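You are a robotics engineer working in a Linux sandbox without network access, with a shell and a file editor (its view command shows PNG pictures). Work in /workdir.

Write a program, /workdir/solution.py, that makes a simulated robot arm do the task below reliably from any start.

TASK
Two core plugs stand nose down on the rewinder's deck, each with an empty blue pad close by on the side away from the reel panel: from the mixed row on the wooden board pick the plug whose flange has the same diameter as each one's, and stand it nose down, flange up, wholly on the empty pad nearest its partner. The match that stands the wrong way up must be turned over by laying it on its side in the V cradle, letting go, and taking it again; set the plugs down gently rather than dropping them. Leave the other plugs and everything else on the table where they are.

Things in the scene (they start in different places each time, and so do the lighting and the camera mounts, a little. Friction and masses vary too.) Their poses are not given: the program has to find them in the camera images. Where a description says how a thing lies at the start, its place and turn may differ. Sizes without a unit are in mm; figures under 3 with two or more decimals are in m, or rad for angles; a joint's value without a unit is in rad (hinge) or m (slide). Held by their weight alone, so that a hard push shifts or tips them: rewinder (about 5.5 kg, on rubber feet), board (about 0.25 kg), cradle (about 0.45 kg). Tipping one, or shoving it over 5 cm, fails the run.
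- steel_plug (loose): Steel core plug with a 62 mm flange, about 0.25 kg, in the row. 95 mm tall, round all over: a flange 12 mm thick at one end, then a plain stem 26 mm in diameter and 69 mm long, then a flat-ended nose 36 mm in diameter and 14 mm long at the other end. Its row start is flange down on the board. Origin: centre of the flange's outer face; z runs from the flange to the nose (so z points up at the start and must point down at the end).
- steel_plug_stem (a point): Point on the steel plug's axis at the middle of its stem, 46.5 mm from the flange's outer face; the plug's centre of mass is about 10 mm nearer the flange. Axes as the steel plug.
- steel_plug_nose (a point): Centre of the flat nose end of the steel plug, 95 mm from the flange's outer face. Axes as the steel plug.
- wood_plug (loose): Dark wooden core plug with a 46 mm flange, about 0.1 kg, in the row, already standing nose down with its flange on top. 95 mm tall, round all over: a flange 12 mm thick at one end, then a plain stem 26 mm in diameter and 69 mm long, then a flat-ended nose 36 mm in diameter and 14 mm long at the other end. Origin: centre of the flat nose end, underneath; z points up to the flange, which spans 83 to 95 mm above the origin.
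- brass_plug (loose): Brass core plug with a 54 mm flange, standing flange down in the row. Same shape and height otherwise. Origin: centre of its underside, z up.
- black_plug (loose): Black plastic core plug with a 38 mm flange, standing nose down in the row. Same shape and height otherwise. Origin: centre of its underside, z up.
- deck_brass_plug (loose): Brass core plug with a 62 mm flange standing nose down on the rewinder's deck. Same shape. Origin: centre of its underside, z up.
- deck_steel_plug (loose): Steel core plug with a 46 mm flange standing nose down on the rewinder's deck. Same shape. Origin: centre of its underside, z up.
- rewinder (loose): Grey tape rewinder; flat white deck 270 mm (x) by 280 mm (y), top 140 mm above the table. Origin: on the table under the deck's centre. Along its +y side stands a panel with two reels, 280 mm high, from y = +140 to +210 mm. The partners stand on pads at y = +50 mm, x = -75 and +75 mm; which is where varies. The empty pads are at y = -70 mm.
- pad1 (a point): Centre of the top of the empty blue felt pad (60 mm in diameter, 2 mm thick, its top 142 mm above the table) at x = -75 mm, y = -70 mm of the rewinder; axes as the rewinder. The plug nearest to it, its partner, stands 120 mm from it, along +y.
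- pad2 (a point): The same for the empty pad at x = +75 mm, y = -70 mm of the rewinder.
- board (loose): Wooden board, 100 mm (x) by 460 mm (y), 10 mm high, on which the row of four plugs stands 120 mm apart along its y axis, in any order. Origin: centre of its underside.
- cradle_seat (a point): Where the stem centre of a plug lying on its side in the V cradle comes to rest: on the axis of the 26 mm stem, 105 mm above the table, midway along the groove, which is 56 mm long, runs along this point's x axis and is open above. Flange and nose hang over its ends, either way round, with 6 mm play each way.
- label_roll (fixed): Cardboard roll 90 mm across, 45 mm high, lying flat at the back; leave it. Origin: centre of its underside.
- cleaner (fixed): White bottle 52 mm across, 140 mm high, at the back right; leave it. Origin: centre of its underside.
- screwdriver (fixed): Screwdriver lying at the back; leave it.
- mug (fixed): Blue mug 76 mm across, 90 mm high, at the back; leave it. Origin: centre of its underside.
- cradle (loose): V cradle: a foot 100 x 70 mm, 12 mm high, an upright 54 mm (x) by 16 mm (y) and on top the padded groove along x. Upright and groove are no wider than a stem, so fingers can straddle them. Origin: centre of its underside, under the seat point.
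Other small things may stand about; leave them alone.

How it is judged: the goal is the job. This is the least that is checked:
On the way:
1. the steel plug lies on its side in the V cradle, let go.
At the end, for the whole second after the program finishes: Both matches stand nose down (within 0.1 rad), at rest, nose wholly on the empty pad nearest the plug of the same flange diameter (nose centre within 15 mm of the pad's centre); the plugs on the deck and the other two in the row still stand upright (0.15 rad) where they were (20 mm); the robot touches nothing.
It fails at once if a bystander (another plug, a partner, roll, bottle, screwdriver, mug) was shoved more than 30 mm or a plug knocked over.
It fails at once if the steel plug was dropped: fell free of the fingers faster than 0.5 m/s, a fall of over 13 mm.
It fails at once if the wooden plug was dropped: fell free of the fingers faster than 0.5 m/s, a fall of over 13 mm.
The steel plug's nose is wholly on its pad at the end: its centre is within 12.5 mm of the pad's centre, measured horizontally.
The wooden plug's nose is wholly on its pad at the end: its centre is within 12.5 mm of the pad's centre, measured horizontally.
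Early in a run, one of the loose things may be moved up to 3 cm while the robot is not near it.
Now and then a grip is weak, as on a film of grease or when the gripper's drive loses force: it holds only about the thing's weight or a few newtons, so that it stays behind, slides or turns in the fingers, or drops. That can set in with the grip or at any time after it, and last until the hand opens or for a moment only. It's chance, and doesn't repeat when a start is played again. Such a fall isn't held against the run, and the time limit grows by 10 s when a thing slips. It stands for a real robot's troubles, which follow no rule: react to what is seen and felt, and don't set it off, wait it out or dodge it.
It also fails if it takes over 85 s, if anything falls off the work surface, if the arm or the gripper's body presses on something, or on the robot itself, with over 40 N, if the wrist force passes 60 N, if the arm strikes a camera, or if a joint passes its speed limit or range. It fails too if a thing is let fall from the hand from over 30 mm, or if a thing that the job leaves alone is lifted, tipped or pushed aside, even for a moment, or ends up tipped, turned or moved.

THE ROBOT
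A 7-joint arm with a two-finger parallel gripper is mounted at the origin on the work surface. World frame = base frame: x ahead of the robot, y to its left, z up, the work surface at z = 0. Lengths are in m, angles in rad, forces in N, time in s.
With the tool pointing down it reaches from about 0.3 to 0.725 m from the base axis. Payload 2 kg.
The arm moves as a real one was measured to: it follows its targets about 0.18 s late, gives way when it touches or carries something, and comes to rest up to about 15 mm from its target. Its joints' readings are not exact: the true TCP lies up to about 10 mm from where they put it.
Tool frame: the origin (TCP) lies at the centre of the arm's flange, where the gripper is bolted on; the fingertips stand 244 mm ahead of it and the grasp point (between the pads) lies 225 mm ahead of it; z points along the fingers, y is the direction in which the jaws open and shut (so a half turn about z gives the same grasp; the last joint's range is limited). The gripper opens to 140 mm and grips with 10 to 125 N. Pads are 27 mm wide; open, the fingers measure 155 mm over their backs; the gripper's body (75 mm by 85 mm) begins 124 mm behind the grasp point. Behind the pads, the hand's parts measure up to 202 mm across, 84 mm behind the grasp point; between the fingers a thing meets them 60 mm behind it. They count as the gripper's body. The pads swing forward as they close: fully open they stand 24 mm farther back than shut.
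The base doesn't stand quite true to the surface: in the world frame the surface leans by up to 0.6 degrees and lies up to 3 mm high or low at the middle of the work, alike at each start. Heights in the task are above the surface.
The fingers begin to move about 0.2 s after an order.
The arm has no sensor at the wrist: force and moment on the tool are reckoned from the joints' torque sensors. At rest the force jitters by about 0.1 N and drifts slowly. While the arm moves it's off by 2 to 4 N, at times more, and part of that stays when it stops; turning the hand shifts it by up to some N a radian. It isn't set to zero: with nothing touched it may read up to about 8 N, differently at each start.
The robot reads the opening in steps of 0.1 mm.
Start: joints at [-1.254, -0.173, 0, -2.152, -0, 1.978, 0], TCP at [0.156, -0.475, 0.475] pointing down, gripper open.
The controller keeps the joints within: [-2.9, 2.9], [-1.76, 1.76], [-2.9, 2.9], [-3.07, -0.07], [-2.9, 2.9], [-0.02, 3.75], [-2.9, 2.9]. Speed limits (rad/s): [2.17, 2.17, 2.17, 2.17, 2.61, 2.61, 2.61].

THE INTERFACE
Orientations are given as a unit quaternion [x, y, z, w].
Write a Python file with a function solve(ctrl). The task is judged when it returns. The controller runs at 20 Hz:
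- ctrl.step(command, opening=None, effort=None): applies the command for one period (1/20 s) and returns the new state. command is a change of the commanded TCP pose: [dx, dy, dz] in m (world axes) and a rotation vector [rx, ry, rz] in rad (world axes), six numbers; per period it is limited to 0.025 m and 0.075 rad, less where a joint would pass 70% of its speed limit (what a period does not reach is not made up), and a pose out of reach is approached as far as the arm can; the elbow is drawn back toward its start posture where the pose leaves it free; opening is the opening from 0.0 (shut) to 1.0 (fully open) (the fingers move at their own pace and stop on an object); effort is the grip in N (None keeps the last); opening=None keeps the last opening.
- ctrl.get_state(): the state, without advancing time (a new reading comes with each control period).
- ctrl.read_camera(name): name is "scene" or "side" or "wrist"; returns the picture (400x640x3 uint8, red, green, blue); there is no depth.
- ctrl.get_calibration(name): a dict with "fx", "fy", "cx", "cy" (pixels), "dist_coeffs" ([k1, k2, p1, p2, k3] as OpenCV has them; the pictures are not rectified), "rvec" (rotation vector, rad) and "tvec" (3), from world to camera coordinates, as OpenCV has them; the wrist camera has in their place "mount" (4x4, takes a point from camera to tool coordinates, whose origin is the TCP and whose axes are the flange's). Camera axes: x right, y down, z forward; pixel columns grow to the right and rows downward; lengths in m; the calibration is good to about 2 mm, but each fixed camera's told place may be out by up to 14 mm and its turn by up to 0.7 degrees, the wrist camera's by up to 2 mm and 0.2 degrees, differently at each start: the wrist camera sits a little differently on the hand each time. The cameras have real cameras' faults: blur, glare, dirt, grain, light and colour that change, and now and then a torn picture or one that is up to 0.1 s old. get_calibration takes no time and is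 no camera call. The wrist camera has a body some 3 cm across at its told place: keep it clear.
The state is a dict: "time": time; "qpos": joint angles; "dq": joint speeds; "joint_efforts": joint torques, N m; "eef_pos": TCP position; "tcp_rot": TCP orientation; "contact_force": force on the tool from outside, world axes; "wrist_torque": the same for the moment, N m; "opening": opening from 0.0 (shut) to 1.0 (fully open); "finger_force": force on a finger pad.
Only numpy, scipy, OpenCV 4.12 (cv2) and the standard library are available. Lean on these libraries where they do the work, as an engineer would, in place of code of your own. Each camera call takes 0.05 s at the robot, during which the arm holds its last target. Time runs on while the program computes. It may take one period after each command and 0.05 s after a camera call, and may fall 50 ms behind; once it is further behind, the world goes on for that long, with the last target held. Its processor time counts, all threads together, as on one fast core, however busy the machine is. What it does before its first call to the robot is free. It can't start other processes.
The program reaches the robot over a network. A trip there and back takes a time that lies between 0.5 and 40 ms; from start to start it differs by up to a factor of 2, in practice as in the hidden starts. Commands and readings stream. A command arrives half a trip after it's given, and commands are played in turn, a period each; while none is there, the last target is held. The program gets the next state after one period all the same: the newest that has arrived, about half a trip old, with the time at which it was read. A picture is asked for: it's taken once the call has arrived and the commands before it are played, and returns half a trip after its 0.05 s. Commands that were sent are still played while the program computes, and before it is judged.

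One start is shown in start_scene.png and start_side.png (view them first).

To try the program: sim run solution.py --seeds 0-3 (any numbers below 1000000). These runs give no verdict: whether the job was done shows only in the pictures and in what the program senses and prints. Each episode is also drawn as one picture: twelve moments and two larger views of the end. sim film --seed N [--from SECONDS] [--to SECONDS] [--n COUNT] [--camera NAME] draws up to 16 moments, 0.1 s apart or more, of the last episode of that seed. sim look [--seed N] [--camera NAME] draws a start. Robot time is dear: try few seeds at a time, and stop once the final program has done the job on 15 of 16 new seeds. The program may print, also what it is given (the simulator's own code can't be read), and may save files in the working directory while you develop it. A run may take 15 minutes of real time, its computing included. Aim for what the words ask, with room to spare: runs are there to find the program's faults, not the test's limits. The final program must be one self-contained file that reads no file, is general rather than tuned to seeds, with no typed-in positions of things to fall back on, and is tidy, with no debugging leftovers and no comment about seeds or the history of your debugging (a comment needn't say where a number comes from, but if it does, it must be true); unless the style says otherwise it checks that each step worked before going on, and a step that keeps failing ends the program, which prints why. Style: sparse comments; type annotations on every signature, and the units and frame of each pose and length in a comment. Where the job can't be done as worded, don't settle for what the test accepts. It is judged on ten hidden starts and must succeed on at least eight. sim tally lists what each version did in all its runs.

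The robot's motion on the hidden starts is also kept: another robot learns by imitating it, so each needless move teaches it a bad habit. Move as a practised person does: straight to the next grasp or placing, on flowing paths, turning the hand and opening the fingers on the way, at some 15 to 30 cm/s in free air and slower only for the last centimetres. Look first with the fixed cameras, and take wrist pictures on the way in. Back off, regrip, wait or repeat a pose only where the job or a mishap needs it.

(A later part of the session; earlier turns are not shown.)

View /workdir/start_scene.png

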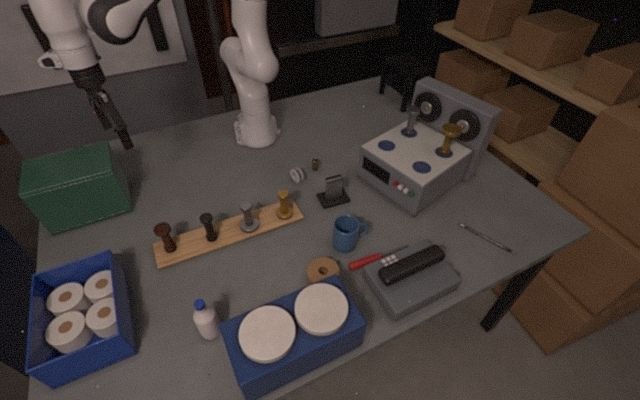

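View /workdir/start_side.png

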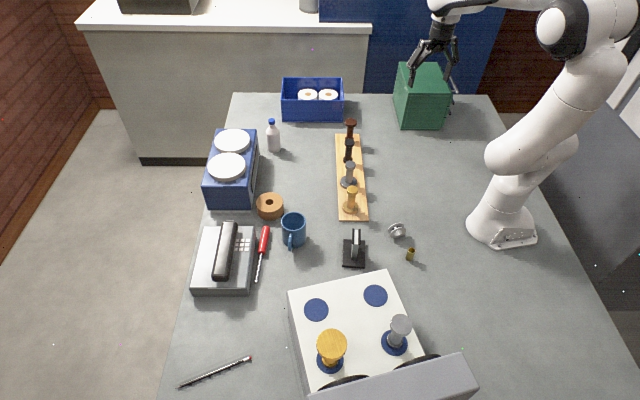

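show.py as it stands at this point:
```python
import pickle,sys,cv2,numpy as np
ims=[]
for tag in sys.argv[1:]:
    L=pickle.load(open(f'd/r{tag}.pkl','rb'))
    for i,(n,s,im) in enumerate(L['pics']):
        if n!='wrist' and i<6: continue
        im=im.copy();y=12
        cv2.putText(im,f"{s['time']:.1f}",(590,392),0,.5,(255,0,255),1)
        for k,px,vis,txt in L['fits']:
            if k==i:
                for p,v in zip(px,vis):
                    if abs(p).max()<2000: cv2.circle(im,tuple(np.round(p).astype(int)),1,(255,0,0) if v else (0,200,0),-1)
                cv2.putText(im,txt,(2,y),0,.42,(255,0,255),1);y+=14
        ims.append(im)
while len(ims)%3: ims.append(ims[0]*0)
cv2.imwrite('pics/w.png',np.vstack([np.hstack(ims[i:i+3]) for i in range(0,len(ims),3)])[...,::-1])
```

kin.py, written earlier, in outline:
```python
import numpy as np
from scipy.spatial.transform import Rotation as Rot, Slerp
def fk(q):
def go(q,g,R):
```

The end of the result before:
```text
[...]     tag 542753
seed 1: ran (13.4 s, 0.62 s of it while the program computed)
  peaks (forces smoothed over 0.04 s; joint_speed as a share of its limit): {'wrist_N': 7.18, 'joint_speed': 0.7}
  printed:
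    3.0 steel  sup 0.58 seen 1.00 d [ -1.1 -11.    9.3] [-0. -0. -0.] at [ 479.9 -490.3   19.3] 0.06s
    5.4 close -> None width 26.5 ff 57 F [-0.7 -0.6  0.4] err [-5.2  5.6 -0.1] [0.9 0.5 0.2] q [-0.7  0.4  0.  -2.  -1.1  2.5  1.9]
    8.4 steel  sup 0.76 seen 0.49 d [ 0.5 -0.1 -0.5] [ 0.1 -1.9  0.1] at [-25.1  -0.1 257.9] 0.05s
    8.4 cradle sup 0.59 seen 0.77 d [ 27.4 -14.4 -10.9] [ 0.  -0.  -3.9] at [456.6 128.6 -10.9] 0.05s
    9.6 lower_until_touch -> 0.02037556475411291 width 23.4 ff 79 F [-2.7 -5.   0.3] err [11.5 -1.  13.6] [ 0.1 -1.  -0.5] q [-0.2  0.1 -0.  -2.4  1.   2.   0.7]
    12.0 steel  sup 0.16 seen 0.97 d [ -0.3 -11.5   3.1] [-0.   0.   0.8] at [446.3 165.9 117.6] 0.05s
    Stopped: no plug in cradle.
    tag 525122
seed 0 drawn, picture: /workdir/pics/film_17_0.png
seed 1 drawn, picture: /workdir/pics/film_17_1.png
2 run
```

```bash
cd /workdir; python3 show.py 542753 525122; cat > lg.py <<'E'
import pickle,sys,numpy as np
np.set_printoptions(precision=1,suppress=True,linewidth=200)
L=pickle.load(open(f'd/r{sys.argv[1]}.pkl','rb'))
from scipy.spatial.transform import Rotation as Rot
st=int(sys.argv[4]) if len(sys.argv)>4 else 1
for s,r,e,tr,o in L['log'][::st]:
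    if float(sys.argv[2])<=s['time']<=float(sys.argv[3]):
        g=s['eef_pos']+Rot.from_quat(s['tcp_rot']).apply([0,0,.225])
        print(f"{s['time']:.2f}",'ref',r[:3]*1e3,'g',g*1e3,'e',e[:3]*1e3,'trim',tr[:3]*1e3,'F',s['contact_force'],f"{s['opening']*140:.1f} {s['finger_force']:.0f}")
E
python3 lg.py 542753 2.4 5.6 2; echo; python3 lg.py 542753 8.8 10.4;echo; python3 lg.py 542753 16.6 18.6 2; echo;python3 lg.py 542753 27.8 30 2
```

View /workdir/pics/w.png

```text
2.48 ref [ 474.8 -447.9  195.1] g [ 406.9 -440.3  214.6] e [ 12.8 -11.1  -3. ] trim [-3.6 -0.3 -2.3] F [ 2.1  1.4 -8.3] 64.0 0
2.58 ref [ 492.9 -446.4  176.9] g [ 432.5 -437.   207.9] e [ 18.1 -12.8  -0.9] trim [ 0.1 -3.  -2.6] F [ 3.7  3.4 -6.5] 64.0 0
2.68 ref [ 504.1 -445.4  159.8] g [ 458.3 -435.7  196.8] e [ 17.7 -12.7   0. ] trim [ 4.1 -5.8 -2.6] F [ 2.3  0.6 -7.1] 64.0 0
2.78 ref [ 509.3 -444.9  150.5] g [ 480.1 -435.3  180.1] e [ 14.9 -11.7  -3. ] trim [ 7.5 -8.5 -3.1] F [ 3.7  2.3 -7.8] 64.0 0
2.88 ref [ 510.5 -444.8  150. ] g [ 496.5 -436.4  161.3] e [ 10.2 -10.2  -2.5] trim [ 10.1 -10.8  -3.7] F [ 4.6  2.2 -7.6] 64.0 0
2.98 ref [ 510.5 -444.8  150. ] g [ 506.9 -439.2  146.4] e [ 5.  -7.5  0.3] trim [ 11.4 -12.6  -3.9] F [ 2.8  2.  -8.8] 64.0 0
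3.08 ref [ 510.5 -444.8  150. ] g [ 512.8 -443.5  139.3] e [-0.  -3.6  8.1] trim [ 11.7 -13.6  -2.5] F [ 3.8  1.3 -8.4] 64.0 0
3.32 ref [ 511.8 -447.7  148.8] g [ 518.  -450.7  142.2] e [-6.7  5.2  9.1] trim [ 10.5 -12.9  -0.2] F [ 2.   1.6 -7. ] 64.0 0
3.42 ref [ 516.7 -459.1  141.7] g [ 519.2 -451.5  143.8] e [-8.   6.   6.8] trim [  8.8 -11.6   1.4] F [ 2.1  1.6 -7.9] 64.0 0
3.52 ref [ 522.2 -471.8  128.2] g [ 519.1 -454.4  144.8] e [-8.   5.9  4.9] trim [  7.  -10.2   2.6] F [ 2.2  3.  -7.1] 64.0 0
3.62 ref [ 527.1 -483.1  112.9] g [ 518.5 -461.8  143.3] e [-4.9  4.7  1.5] trim [ 5.6 -9.   3.2] F [ 2.8  0.4 -7.4] 64.0 0
3.72 ref [ 528.4 -486.    97.6] g [ 518.2 -471.9  135.7] e [ 1.4  1.3 -4.8] trim [ 5.6 -8.6  2.4] F [ 3.1  1.1 -7.6] 64.0 0
3.82 ref [ 528.4 -486.    82.3] g [ 519.3 -481.   121.6] e [ 6.3 -1.3 -8.8] trim [ 6.7 -8.7  0.7] F [ 4.7 -0.3 -5.6] 64.0 0
3.92 ref [ 528.4 -486.    68.8] g [ 520.7 -485.9  102.9] e [ 8.2 -1.6 -7.3] trim [ 8.5 -9.1 -1.1] F [ 2.3  1.8 -6.9] 64.0 0
4.02 ref [ 528.4 -486.    61.7] g [ 522.4 -487.    83.2] e [ 6.9  0.8 -3. ] trim [10.1 -9.  -2. ] F [ 2.4  2.8 -7.2] 64.0 0
4.12 ref [ 528.4 -486.    60.5] g [ 524.5 -486.4   66.3] e [5.  0.8 0.8] trim [11.3 -8.8 -2. ] F [ 4.   0.1 -8.1] 64.0 0
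4.22 ref [ 528.4 -486.    60.5] g [ 526.9 -485.6   55.8] e [ 2.7 -0.1  4.3] trim [12.  -8.8 -1.3] F [ 4.4  1.6 -8. ] 64.0 0
4.32 ref [ 528.4 -486.    60.5] g [ 529.5 -485.7   52.7] e [ 0.2 -0.5  7.3] trim [12.2 -8.9  0.2] F [ 2.3  1.8 -9.4] 64.0 0
4.42 ref [ 528.4 -486.    60.5] g [ 532.  -486.9   54.4] e [-2.3  0.2  7.2] trim [11.8 -8.9  1.8] F [ 2.3  2.2 -8.3] 64.0 0
4.52 ref [ 528.4 -486.    60.5] g [ 534.1 -488.4   56.5] e [-4.8  1.6  5. ] trim [10.9 -8.6  3.1] F [ 2.4  0.7 -6.4] 64.0 0
4.62 ref [ 528.4 -486.    60.5] g [ 535.1 -489.7   57.5] e [-6.4  3.   3.4] trim [ 9.6 -8.   3.9] F [ 1.3  1.4 -7.2] 64.0 0
4.72 ref [ 528.4 -486.    60.5] g [ 535.3 -490.7   57.9] e [-6.8  4.1  2.8] trim [ 8.1 -7.2  4.5] F [ 2.5  1.8 -6.8] 64.0 0
4.82 ref [ 528.4 -486.    60.5] g [ 535.3 -491.9   58.6] e [-6.9  5.2  2.3] trim [ 6.6 -6.1  5.1] F [ 2.5  1.3 -7.9] 64.0 0
4.92 ref [ 528.4 -486.    60.5] g [ 535.4 -493.    59.7] e [-7.   6.4  1.4] trim [ 5.  -4.8  5.4] F [ 3.2  1.9 -7.9] 64.0 0
5.02 ref [ 528.4 -486.    60.5] g [ 535.6 -493.8   61. ] e [-7.1  7.5  0.1] trim [ 3.5 -3.2  5.5] F [ 1.8  1.6 -8.5] 64.0 0
5.12 ref [ 528.4 -486.    60.5] g [ 535.7 -494.    62. ] e [-7.3  7.9 -1. ] trim [ 2.7 -2.3  5.5] F [ 2.2  0.8 -7.6] 64.0 0
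5.22 ref [ 528.4 -486.    60.5] g [ 535.9 -493.7   62.7] e [-7.5  7.8 -1.9] trim [ 2.7 -2.3  5.5] F [ 1.9  0.3 -6.1] 64.0 0
5.32 ref [ 528.4 -486.    60.5] g [ 536.2 -493.6   63.1] e [-7.7  7.6 -2.4] trim [ 2.7 -2.3  5.5] F [ 3.   0.9 -8.2] 59.9 0
5.42 ref [ 528.4 -486.    60.5] g [ 535.7 -494.    63.5] e [-7.6  7.7 -2.8] trim [ 2.7 -2.3  5.5] F [ 1.5  0.2 -7.1] 35.4 2
5.52 ref [ 528.4 -486.    60.5] g [ 536.  -493.8   63.7] e [-7.6  7.9 -3.2] trim [ 2.7 -2.3  5.5] F [ 3.   0.4 -7.2] 32.6 68

8.94 ref [430.1  76.2 184.9] g [427.6  75.1 186.6] e [ 2.2  1.  -1.9] trim [-3.4  6.2  3.6] F [ 0.6  2.4 -4.1] 23.0 74
8.99 ref [429.6  77.5 184. ] g [427.5  75.  186.3] e [ 2.5  0.9 -1.6] trim [-3.2  6.3  3.4] F [ 1.1  1.3 -3.8] 23.0 74
9.04 ref [428.3  80.6 182. ] g [427.5  75.  186. ] e [ 2.6  1.  -1.3] trim [-2.9  6.4  3.2] F [ 0.4  1.2 -4.5] 23.0 74
9.09 ref [426.3  85.8 178.7] g [427.4  75.3 185.7] e [ 2.7  1.1 -1.1] trim [-2.6  6.5  3.1] F [ 0.4  1.5 -4. ] 23.0 74
9.14 ref [423.7  92.5 174.4] g [427.1  76.6 185.4] e [ 2.7  0.9 -0.9] trim [-2.3  6.6  3. ] F [ 2.2  2.2 -3.9] 23.0 74
9.19 ref [420.8  99.8 169.7] g [426.3  79.5 184.9] e [ 2.7  0.2 -1. ] trim [-2.   6.7  2.9] F [ 1.9 -0.2 -2.4] 23.0 74
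9.24 ref [417.9 107.2 164.9] g [424.7  84.  184. ] e [ 3.3 -2.  -0.9] trim [-1.6  6.4  2.8] F [ 2.   2.7 -2.1] 23.0 74
9.29 ref [415.  114.6 160.2] g [422.4  89.9 182.1] e [ 3.7 -3.4 -1.9] trim [-1.2  6.1  2.6] F [ 3.8  1.7 -3.8] 23.0 74
9.34 ref [412.1 121.9 155.5] g [419.7  96.4 179.2] e [ 3.9 -4.1 -3.4] trim [-0.8  5.6  2.2] F [ 3.8  2.5 -2.6] 23.0 74
9.39 ref [409.2 129.3 150.8] g [416.7 103.1 175.2] e [ 4.  -3.9 -4.8] trim [-0.3  5.2  1.7] F [ 0.7  2.4 -2.3] 23.0 74
9.44 ref [406.3 136.6 146.1] g [413.7 109.8 170.2] e [ 4.1 -3.3 -5.5] trim [0.1 4.8 1.1] F [ 1.7  2.7 -2.1] 23.0 74
9.49 ref [403.8 143.  141.9] g [410.8 116.7 164.4] e [ 4.2 -2.7 -5.2] trim [0.6 4.5 0.5] F [ 1.8  2.1 -3. ] 23.0 74
9.54 ref [401.9 147.8 138.9] g [407.8 123.7 158.1] e [ 4.2 -2.1 -4.2] trim [1.  4.3 0.1] F [ 1.2  0.7 -2.8] 23.0 74
9.59 ref [400.8 150.5 137.1] g [404.6 130.6 151.3] e [ 4.3 -1.7 -2.6] trim [ 1.5  4.1 -0.2] F [ 2.7  1.5 -2.7] 23.0 74
9.64 ref [400.4 151.5 135.9] g [401.4 137.1 144.3] e [ 4.6 -1.3 -0.5] trim [ 2.   4.  -0.3] F [ 2.8 -0.6 -2.4] 23.0 74
9.69 ref [400.4 151.6 132.3] g [398.4 142.4 137.2] e [ 4.9 -0.5  1.8] trim [ 2.5  3.9 -0.1] F [ 2.7  1.1 -4.4] 23.0 74
9.74 ref [400.4 151.6 126.3] g [395.8 146.4 130.5] e [5.4 0.6 4.7] trim [3.1 4.  0.4] F [ 1.5  2.3 -4.1] 23.0 74
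9.79 ref [400.4 151.6 119.9] g [394.  148.9 124.5] e [6.1 1.4 8.4] trim [3.8 4.1 1.4] F [ 1.4  2.1 -4. ] 23.0 74
9.84 ref [400.4 151.6 113.5] g [393.1 150.2 119.4] e [ 6.8  1.6 12.6] trim [4.6 4.3 2.7] F [ 2.2  1.3 -2.9] 23.0 74
9.89 ref [400.4 151.6 107.2] g [392.9 151.1 115.4] e [ 7.3  1.2 16.5] trim [5.4 4.4 4.6] F [ 0.3 -3.2  3.7] 23.0 78
9.94 ref [400.4 151.6 103.3] g [393.4 151.9 114.6] e [ 7.5  0.5 16.9] trim [6.2 4.5 6.4] F [ 0.8 -1.4  3.9] 23.0 79
9.99 ref [393.4 151.9 114.6] g [394.  152.1 114.5] e [0. 0. 0.] trim [6.2 4.5 6.4] F [-1.  -2.1  3.8] 23.0 79
10.04 ref [393.4 151.9 114.6] g [394.2 152.2 114.4] e [-0.6 -0.2  0.1] trim [6.1 4.5 6.4] F [-1.1 -0.4  3.2] 23.0 79
10.09 ref [393.4 151.9 114.6] g [394.  152.1 114.7] e [-0.8 -0.3  0.2] trim [6.  4.4 6.5] F [0.4 2.  0.6] 23.0 76
10.14 ref [393.4 151.9 114.6] g [394.  151.8 114.9] e [-0.6 -0.2 -0.1] trim [6.  4.4 6.4] F [1.2 2.5 1.1] 23.0 76
10.19 ref [393.4 151.9 114.6] g [394. 152. 115.] e [-0.6  0.1 -0.3] trim [5.9 4.4 6.4] F [2.4 0.6 0.8] 27.1 1
10.24 ref [393.4 151.9 114.6] g [394.2 152.5 115.2] e [-0.6 -0.1 -0.3] trim [5.8 4.4 6.4] F [ 2.1  1.5 -0. ] 39.1 0
10.29 ref [393.4 151.9 114.6] g [394.4 153.  115.4] e [-0.8 -0.5 -0.5] trim [5.7 4.4 6.3] F [ 2.8  0.5 -0.5] 51.6 0
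10.34 ref [393.4 151.9 114.7] g [394.5 153.4 115.6] e [-0.9 -1.1 -0.8] trim [5.6 4.2 6.2] F [2.2 0.6 0.1] 64.1 0
10.39 ref [393.4 151.9 114.7] g [394.7 153.6 115.8] e [-1.1 -1.5 -1. ] trim [5.5 4.1 6.1] F [ 1.8  1.2 -0.5] 76.6 0

16.69 ref [540.8 298.6 221.3] g [547.7 297.8 217.1] e [-7.1  0.9  5.2] trim [ 0.4  3.1 11.4] F [ 2.2  0.3 -3.2] 22.3 70
16.79 ref [543.2 302.9 209.7] g [547.3 298.7 217.7] e [-6.9 -0.1  4.5] trim [-1.1  3.1 12.4] F [ 3.4 -0.4 -4.3] 22.3 70
16.89 ref [545.8 307.5 192.4] g [546.1 300.6 217.5] e [-6.2 -1.   3.8] trim [-2.6  2.9 13.3] F [ 5.2 -1.8 -1.4] 22.3 70
16.99 ref [546.1 308.1 185.2] g [543.3 304.4 214.4] e [-2.9 -1.9  0.8] trim [-3.5  2.5 13.8] F [ 4.8 -1.1 -0.5] 22.3 70
17.09 ref [546.1 308.1 183.8] g [540.7 307.9 205.5] e [ 2.7 -0.9 -9.7] trim [-3.2  2.2 12.2] F [ 3.3  0.4 -1.4] 22.3 70
17.19 ref [546.1 308.1 181.7] g [538.9 309.6 195.8] e [  6.5  -1.  -13.4] trim [-1.9  2.1  9.3] F [ 3.7  1.5 -3.3] 22.3 70
17.29 ref [546.1 308.1 179.3] g [538.8 309.6 188.7] e [ 7.4 -1.7 -7.3] trim [-0.3  1.7  7.4] F [ 3.8  0.1 -3. ] 22.3 70
17.39 ref [546.1 308.1 177. ] g [539.4 308.7 183.7] e [ 7.1 -1.2 -3.2] trim [-0.3  1.7  7.4] F [ 4.3 -1.2 -2.4] 22.3 70
17.49 ref [546.1 308.1 174.7] g [540.4 308.9 183.2] e [ 6.2 -0.7 -2.5] trim [-0.3  1.7  7.4] F [ 2.4 -2.6 -1.7] 22.3 70
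17.59 ref [546.1 308.1 172.3] g [540.6 308.9 183.1] e [ 5.6 -0.8 -5. ] trim [-0.3  1.7  7.4] F [ 1.3 -1.7 -1.9] 22.3 70
17.69 ref [546.1 308.1 170. ] g [541.  309.1 183.1] e [ 5.3 -0.9 -7.3] trim [-0.3  1.7  7.4] F [ 0.9 -1.2 -0.3] 22.3 70
17.79 ref [546.1 308.1 168.2] g [541.4 309.3 183. ] e [ 5.  -1.1 -9.5] trim [-0.3  1.7  7.4] F [0.8 0.  1.7] 22.3 70
17.89 ref [546.1 308.1 167.2] g [541.7 309.5 182.9] e [  4.6  -1.3 -11.8] trim [-0.3  1.7  7.4] F [1.8 0.2 1.6] 22.3 70
17.99 ref [546.1 308.1 166.9] g [542.1 309.6 182.9] e [  4.2  -1.5 -13.9] trim [-0.3  1.7  7.4] F [ 2.2 -0.5  3.8] 22.3 70
18.09 ref [542.1 309.6 182.9] g [542.2 309.7 183. ] e [-0.1 -0.1 -0. ] trim [-0.3  1.7  7.4] F [ 2.5 -0.7  3.8] 22.3 70
18.19 ref [542.1 309.6 182.9] g [542.2 310.1 183.3] e [-0.1 -0.3 -0.3] trim [-0.3  1.7  7.4] F [ 3.2 -0.6 -1.2] 22.3 70
18.29 ref [542.1 309.6 182.9] g [542.  311.1 183.3] e [-0.2 -0.8 -0.3] trim [-0.3  1.7  7.4] F [ 4.8 -0.7 -0.7] 38.4 0
18.39 ref [541.8 307.9 185.5] g [541.5 312.2 184. ] e [ 0.4 -2.1 -0.7] trim [-0.2  1.3  7.2] F [ 3.5 -1.5 -0. ] 63.4 0
18.49 ref [540.9 299.8 198. ] g [541.7 312.4 184.9] e [ 0.6 -2.8 -1.4] trim [-0.1  0.7  7. ] F [ 4.  -0.1  0.1] 79.9 0
18.59 ref [539.6 289.2 214.4] g [543.8 310.4 188.5] e [-0.4 -2.4 -2.9] trim [-0.1  0.2  6.4] F [ 3.1  1.  -2. ] 80.0 0

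27.94 ref [397.6 312.4 247.8] g [397.2 312.5 247.2] e [-2.8 -3.5  1.4] trim [4.9 2.6 4.7] F [ 2.3  2.2 -5.8] 43.4 69
28.04 ref [405.  319.8 239.6] g [397.2 312.5 247.7] e [-2.6 -3.1  0.9] trim [4.3 1.9 4.9] F [ 2.7  1.9 -5.2] 43.4 69
28.14 ref [410.3 325.  230.4] g [397.9 313.5 247.3] e [-2.5 -3.   0.6] trim [3.8 1.2 5. ] F [ 2.9  2.5 -5.7] 43.4 69
28.24 ref [410.4 325.1 228.1] g [401.3 316.8 243.4] e [ 2.   1.1 -1.7] trim [3.9 1.2 4.9] F [ 3.3  2.5 -6.3] 43.4 69
28.34 ref [410.4 325.1 226.3] g [404.7 320.1 236.5] e [ 5.4  4.6 -5.3] trim [4.9 2.1 3.9] F [ 5.3  2.1 -5.6] 43.4 69
28.44 ref [410.4 325.1 224. ] g [406.9 322.2 230.4] e [ 4.5  3.9 -4.5] trim [5.6 2.6 3.2] F [ 3.7  2.5 -7.3] 43.4 69
28.54 ref [410.4 325.1 221.6] g [408.7 323.8 226.3] e [ 2.5  2.1 -0.8] trim [5.6 2.6 3.2] F [ 4.2  1.  -6. ] 43.4 69
28.64 ref [410.4 325.1 219.3] g [409.7 324.8 224. ] e [1.  0.8 0.2] trim [5.6 2.6 3.2] F [ 5.2  2.7 -5.7] 43.4 69
28.74 ref [410.4 325.1 217. ] g [410.2 325.6 222.6] e [ 0.4 -0.1 -0.4] trim [5.6 2.6 3.2] F [ 3.8  3.5 -5.4] 43.4 69
28.84 ref [410.4 325.1 214.6] g [410.6 326.2 221.6] e [-0.1 -0.8 -1.7] trim [5.6 2.6 3.2] F [ 2.7  3.8 -6.3] 43.4 69
28.94 ref [410.4 325.1 212.5] g [411.1 326.8 220.4] e [-0.5 -1.4 -2.9] trim [5.6 2.6 3.2] F [ 3.8  1.4 -4. ] 43.4 69
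29.04 ref [410.4 325.1 211.1] g [411.6 327.4 218.9] e [-0.9 -2.  -3.9] trim [5.6 2.6 3.2] F [ 3.4  1.4 -6.4] 43.4 69
29.14 ref [410.4 325.1 210.5] g [411.8 327.9 218.2] e [-1.5 -2.5 -4.7] trim [5.6 2.6 3.2] F [ 3.   0.2 -2. ] 43.4 69
29.24 ref [410.4 325.1 210.4] g [411.8 328.  218.3] e [-1.4 -2.9 -6.6] trim [5.6 2.6 3.2] F [ 2.9  0.3 -3.8] 43.4 69
29.34 ref [410.4 325.1 210.4] g [411.8 328.  218.3] e [-1.5 -2.9 -7.6] trim [5.6 2.6 3.2] F [ 3.   0.6 -3.5] 43.4 69
29.44 ref [410.4 325.1 210.4] g [411.9 328.  218.3] e [-1.5 -2.9 -7.9] trim [5.6 2.6 3.2] F [ 3.   0.5 -4. ] 43.4 69
29.54 ref [410.4 325.1 210.4] g [411.9 327.9 218.3] e [-1.5 -2.8 -8. ] trim [5.6 2.6 3.2] F [ 3.   0.6 -3.8] 43.4 69
29.64 ref [410.4 325.1 210.4] g [411.9 328.  218.3] e [-1.5 -2.8 -8. ] trim [5.6 2.6 3.2] F [ 3.1  0.5 -4. ] 43.4 69
29.74 ref [410.4 325.1 210.4] g [411.9 328.  218.3] e [-1.5 -2.8 -7.9] trim [5.6 2.6 3.2] F [ 3.3  0.6 -3.9] 43.4 69
29.84 ref [410.4 325.1 210.4] g [411.9 328.  218.3] e [-1.5 -2.9 -8. ] trim [5.6 2.6 3.2] F [ 3.1  0.4 -3.9] 43.4 69
29.94 ref [410.4 325.1 210.4] g [412.2 328.1 218.1] e [-1.5 -2.9 -7.9] trim [5.6 2.6 3.2] F [ 3.5  0.9 -4.6] 59.5 0
```

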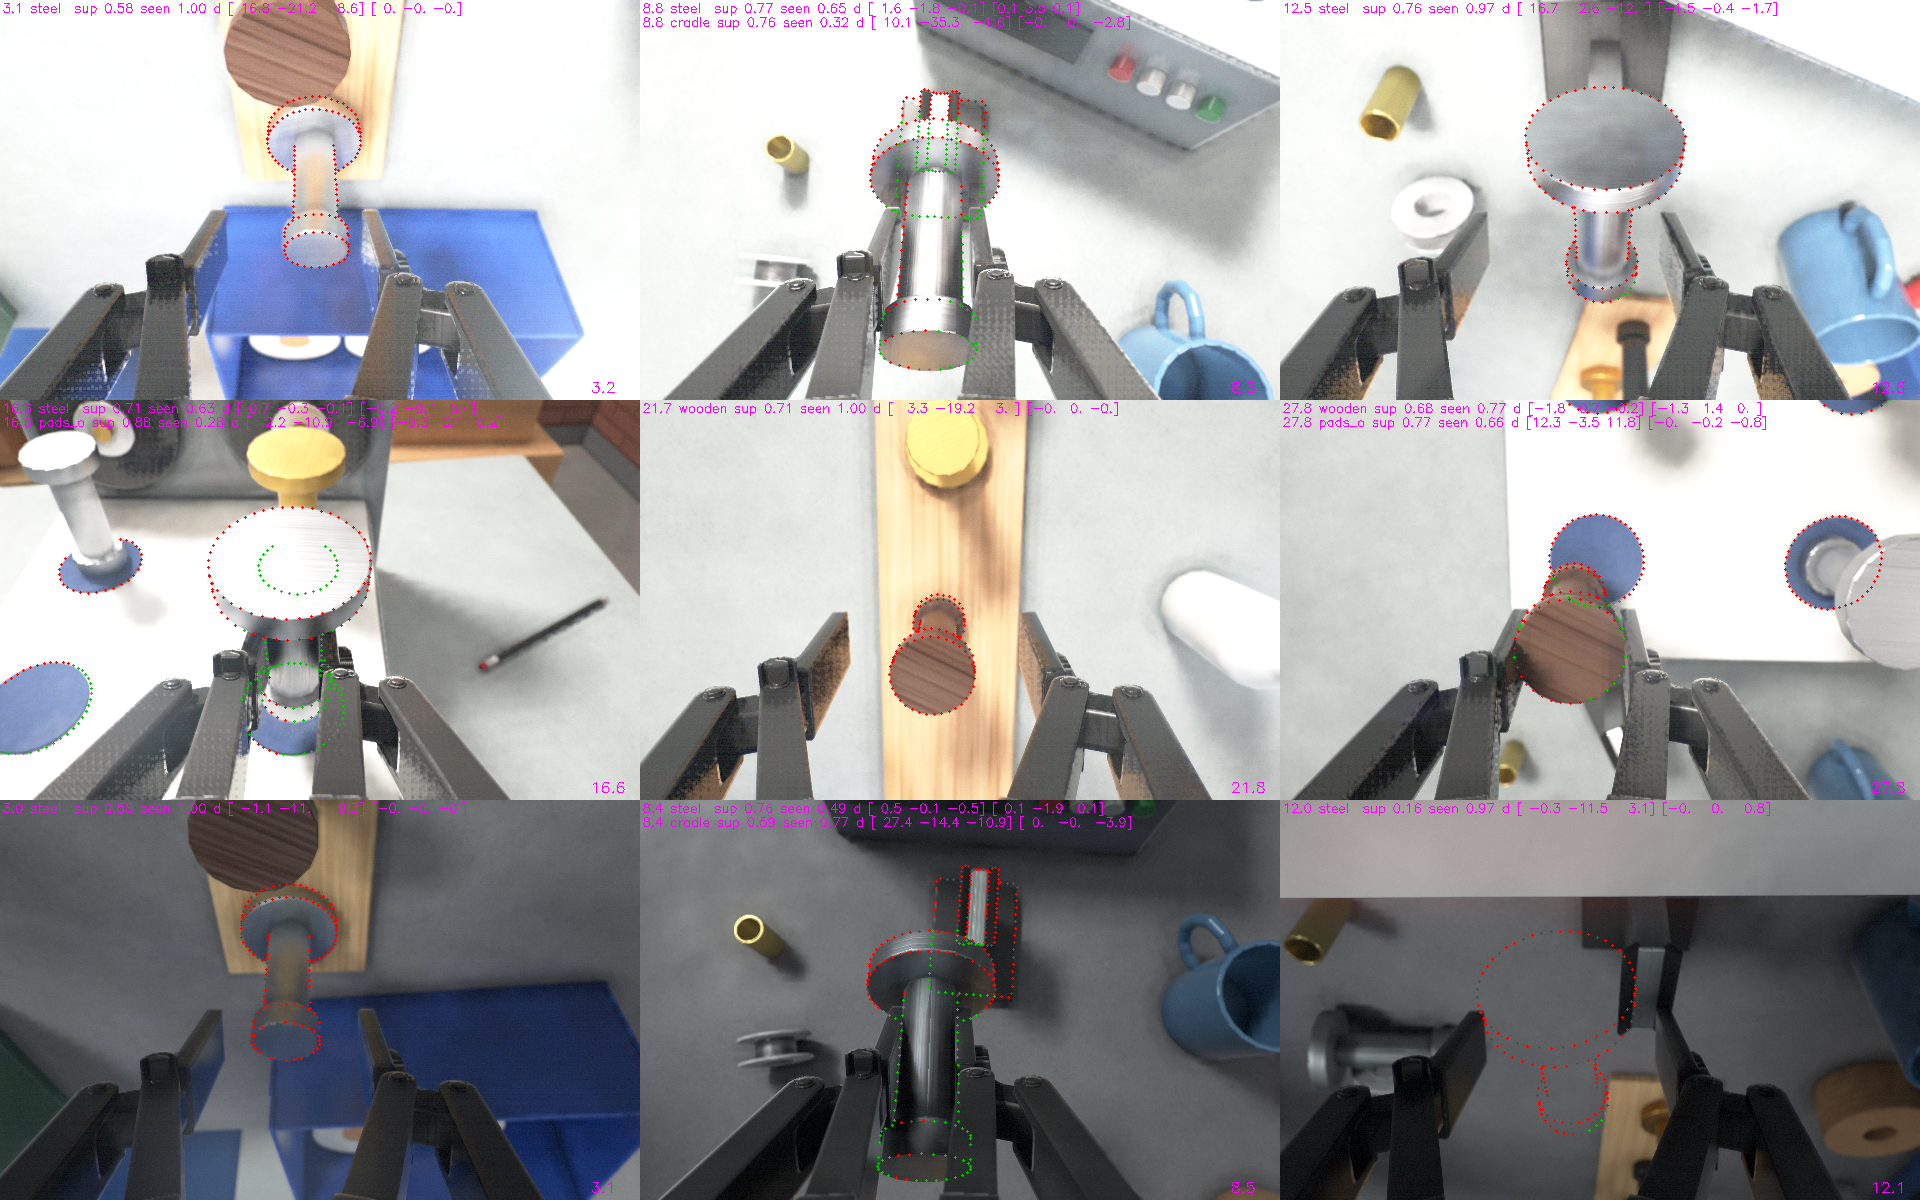

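```bash
cd /workdir; cat > id.py <<'E'
import pickle,numpy as np
from kin import *
np.set_printoptions(precision=3,suppress=True,linewidth=200)
def load_ex():
    l,p,c=pickle.load(open('d/ex1.pkl','rb'))
    return [x[0] for x in l],[x[1] for x in l],[Rot.from_quat(x[2]) for x in l]
def ik(S,P,R,k,cap=1e9):
    q=Q0.copy();Q=[]
    for p,r in zip(P,R):
        for it in range(3):
            T,J,_=fk(q);e=np.r_[p-T[:3,3],(r*Rot.from_matrix(T[:3,:3]).inv()).as_rotvec()]
            Ji=np.linalg.pinv(J);n=k*(np.eye(7)-Ji@J)@(Q0-q)*(it==0);n*=min(1,cap/(abs(n).max()+1e-9));q=q+Ji@e+n
        Q.append(q)
    return np.array(Q)
if __name__=='__main__':
    S,P,R=load_ex();q=np.array([s['qpos'] for s in S]);t=np.array([s['time'] for s in S])
    print('fk',fk(q[100])[0][:3,3]-S[100]['eef_pos'])
    for k in (.03,.05,.07,.1,.15,.2,.3):
        for cap in (1e9,.02,.01,.005):
            Q=ik(S,P,R,k,cap);print(k,cap,(Q[:-4]-q[4:]).std(0))
    for i in range(50,115,3): 
        T,J,_=fk(q[i]);n=np.linalg.svd(J)[2][-1];n*=np.sign(n[0]);print(round(t[i],2),q[i],n@(Q0-q[i]),n@S[i]['dq'])
E
python3 id.py
```

```text
fk [-0. -0. -0.]
0.03 1000000000.0 [0.359 0.233 0.328 0.026 0.283 0.084 0.222]
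0.03 0.02 [0.359 0.233 0.328 0.026 0.283 0.084 0.222]
0.03 0.01 [0.359 0.233 0.328 0.026 0.283 0.084 0.222]
0.03 0.005 [0.354 0.234 0.323 0.026 0.283 0.083 0.222]
0.05 1000000000.0 [0.365 0.241 0.333 0.025 0.287 0.082 0.226]
0.05 0.02 [0.365 0.241 0.333 0.025 0.287 0.082 0.226]
0.05 0.01 [0.364 0.241 0.333 0.025 0.287 0.082 0.226]
0.05 0.005 [0.354 0.241 0.322 0.026 0.288 0.082 0.226]
0.07 1000000000.0 [0.367 0.245 0.336 0.025 0.289 0.081 0.227]
0.07 0.02 [0.367 0.245 0.336 0.025 0.289 0.081 0.227]
0.07 0.01 [0.365 0.245 0.334 0.025 0.289 0.081 0.228]
0.07 0.005 [0.353 0.243 0.322 0.026 0.289 0.081 0.227]
0.1 1000000000.0 [0.369 0.248 0.338 0.025 0.291 0.08  0.229]
0.1 0.02 [0.369 0.248 0.338 0.025 0.291 0.08  0.229]
0.1 0.01 [0.365 0.248 0.334 0.026 0.291 0.08  0.229]
0.1 0.005 [0.353 0.245 0.321 0.026 0.289 0.08  0.227]
0.15 1000000000.0 [0.371 0.25  0.34  0.026 0.291 0.079 0.229]
0.15 0.02 [0.371 0.25  0.34  0.026 0.291 0.079 0.229]
0.15 0.01 [0.365 0.251 0.335 0.026 0.292 0.079 0.229]
0.15 0.005 [0.352 0.246 0.321 0.026 0.289 0.079 0.227]
0.2 1000000000.0 [0.372 0.251 0.341 0.026 0.292 0.079 0.23 ]
0.2 0.02 [0.371 0.251 0.341 0.026 0.292 0.079 0.23 ]
0.2 0.01 [0.366 0.251 0.335 0.026 0.292 0.079 0.23 ]
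0.2 0.005 [0.352 0.246 0.321 0.026 0.289 0.079 0.227]
0.3 1000000000.0 [0.373 0.252 0.343 0.026 0.292 0.079 0.23 ]
0.3 0.02 [0.372 0.252 0.342 0.026 0.292 0.079 0.23 ]
0.3 0.01 [0.366 0.252 0.335 0.026 0.292 0.079 0.23 ]
0.3 0.005 [0.352 0.247 0.321 0.026 0.29  0.079 0.228]
2.54 [-0.942  0.094  0.421 -2.163 -0.965  2.379  1.705] 0.21283576807187585 0.24970810257090456
2.69 [-0.916  0.098  0.394 -2.157 -0.966  2.378  1.71 ] 0.18012154794851057 0.2385674890194716
2.84 [-0.892  0.098  0.369 -2.156 -0.966  2.378  1.711] 0.14371623162535696 0.22499437931603772
2.99 [-0.868  0.098  0.345 -2.155 -0.966  2.378  1.711] 0.10918885097152337 0.21169382138187723
3.14 [-0.846  0.098  0.323 -2.155 -0.966  2.378  1.711] 0.07660760796936826 0.19953758133581612
3.29 [-0.826  0.098  0.302 -2.154 -0.966  2.378  1.711] 0.04593187431549903 0.18936864143130178
3.44 [-0.806  0.098  0.282 -2.154 -0.966  2.378  1.711] 0.01705345708199308 0.17929680872138098
3.67 [-0.781  0.098  0.257 -2.153 -0.966  2.378  1.711] -0.02022751620152535 0.10566285506712689
3.82 [-0.768  0.098  0.244 -2.153 -0.966  2.378  1.711] -0.038891519535891886 0.13867656607633813
3.97 [-0.753  0.101  0.227 -2.153 -0.966  2.378  1.713] -0.05907645358962839 0.15365640961600835
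4.12 [-0.739  0.113  0.207 -2.153 -0.973  2.384  1.723] -0.06810189967498614 0.15391853591427104
4.27 [-0.727  0.137  0.183 -2.153 -0.997  2.403  1.745] -0.06317993329151714 0.1457470933029528
4.42 [-0.716  0.167  0.16  -2.15  -1.022  2.424  1.767] -0.05253016661482996 0.14021166905498908
4.57 [-0.705  0.191  0.139 -2.144 -1.038  2.438  1.782] -0.04789421207665776 0.1331345293264128
4.72 [-0.691  0.201  0.123 -2.14  -1.041  2.444  1.787] -0.05661600891612523 0.1296304313252099
4.87 [-0.678  0.202  0.109 -2.137 -1.041  2.445  1.787] -0.07529318939327678 0.12271214274033232
5.02 [-0.665  0.202  0.097 -2.136 -1.041  2.446  1.788] -0.09371032805922612 0.11364811283022086
5.17 [-0.653  0.202  0.085 -2.136 -1.041  2.448  1.788] -0.11096383738705905 0.10574569960736387
5.32 [-0.642  0.202  0.073 -2.136 -1.041  2.45   1.788] -0.12699189517797443 0.10083609396844044
5.47 [-0.632  0.202  0.063 -2.136 -1.041  2.451  1.788] -0.14219205321823727 0.0940261486388868
5.69 [-0.618  0.202  0.048 -2.136 -1.041  2.454  1.788] -0.16309451326892013 0.07462057910694125
5.84 [-0.612  0.202  0.041 -2.136 -1.041  2.454  1.788] -0.1723431328765125 0.06326853816155861
```

```bash
cd /workdir; cat > id2.py <<'E'
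from id import *
S,P,R=load_ex();q=np.array([s['qpos'] for s in S]);t=np.array([s['time'] for s in S])
def ik2(P,R,k,mode,its=3):
    q=Q0.copy();Q=[]
    for p,r in zip(P,R):
        for it in range(its):
            T,J,_=fk(q);e=np.r_[p-T[:3,3],(r*Rot.from_matrix(T[:3,:3]).inv()).as_rotvec()]
            Ji=np.linalg.pinv(J);N=np.eye(7)-Ji@J
            n=-k*N[:,2]*q[2]/(N[2,2] if mode else 1)*(it==0);q=q+Ji@e+n
        Q.append(q)
    return np.array(Q)
if __name__=='__main__':
  for mode in (0,1):
    for k in (.03,.05,.07,.1,.12,.15,.2):
        Q=ik2(P,R,k,mode);print(mode,k,(Q[:-4]-q[4:]).std(0))
E
python3 id2.py
```

```text
0 0.03 [0.039 0.025 0.039 0.025 0.027 0.017 0.033]
0 0.05 [0.067 0.025 0.063 0.025 0.025 0.018 0.032]
0 0.07 [0.105 0.025 0.1   0.025 0.028 0.02  0.034]
0 0.1 [0.141 0.026 0.135 0.025 0.033 0.022 0.037]
0 0.12 [0.156 0.026 0.15  0.025 0.035 0.024 0.038]
0 0.15 [0.172 0.027 0.165 0.026 0.038 0.025 0.04 ]
0 0.2 [0.187 0.027 0.18  0.026 0.041 0.026 0.043]
1 0.03 [0.098 0.025 0.093 0.025 0.028 0.02  0.034]
1 0.05 [0.148 0.026 0.142 0.025 0.035 0.023 0.038]
1 0.07 [0.173 0.027 0.166 0.026 0.038 0.025 0.041]
1 0.1 [0.191 0.027 0.183 0.026 0.042 0.027 0.044]
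1 0.12 [0.198 0.027 0.19  0.026 0.044 0.027 0.045]
1 0.15 [0.205 0.027 0.197 0.026 0.045 0.028 0.046]
1 0.2 [0.211 0.027 0.203 0.026 0.047 0.028 0.048]
```

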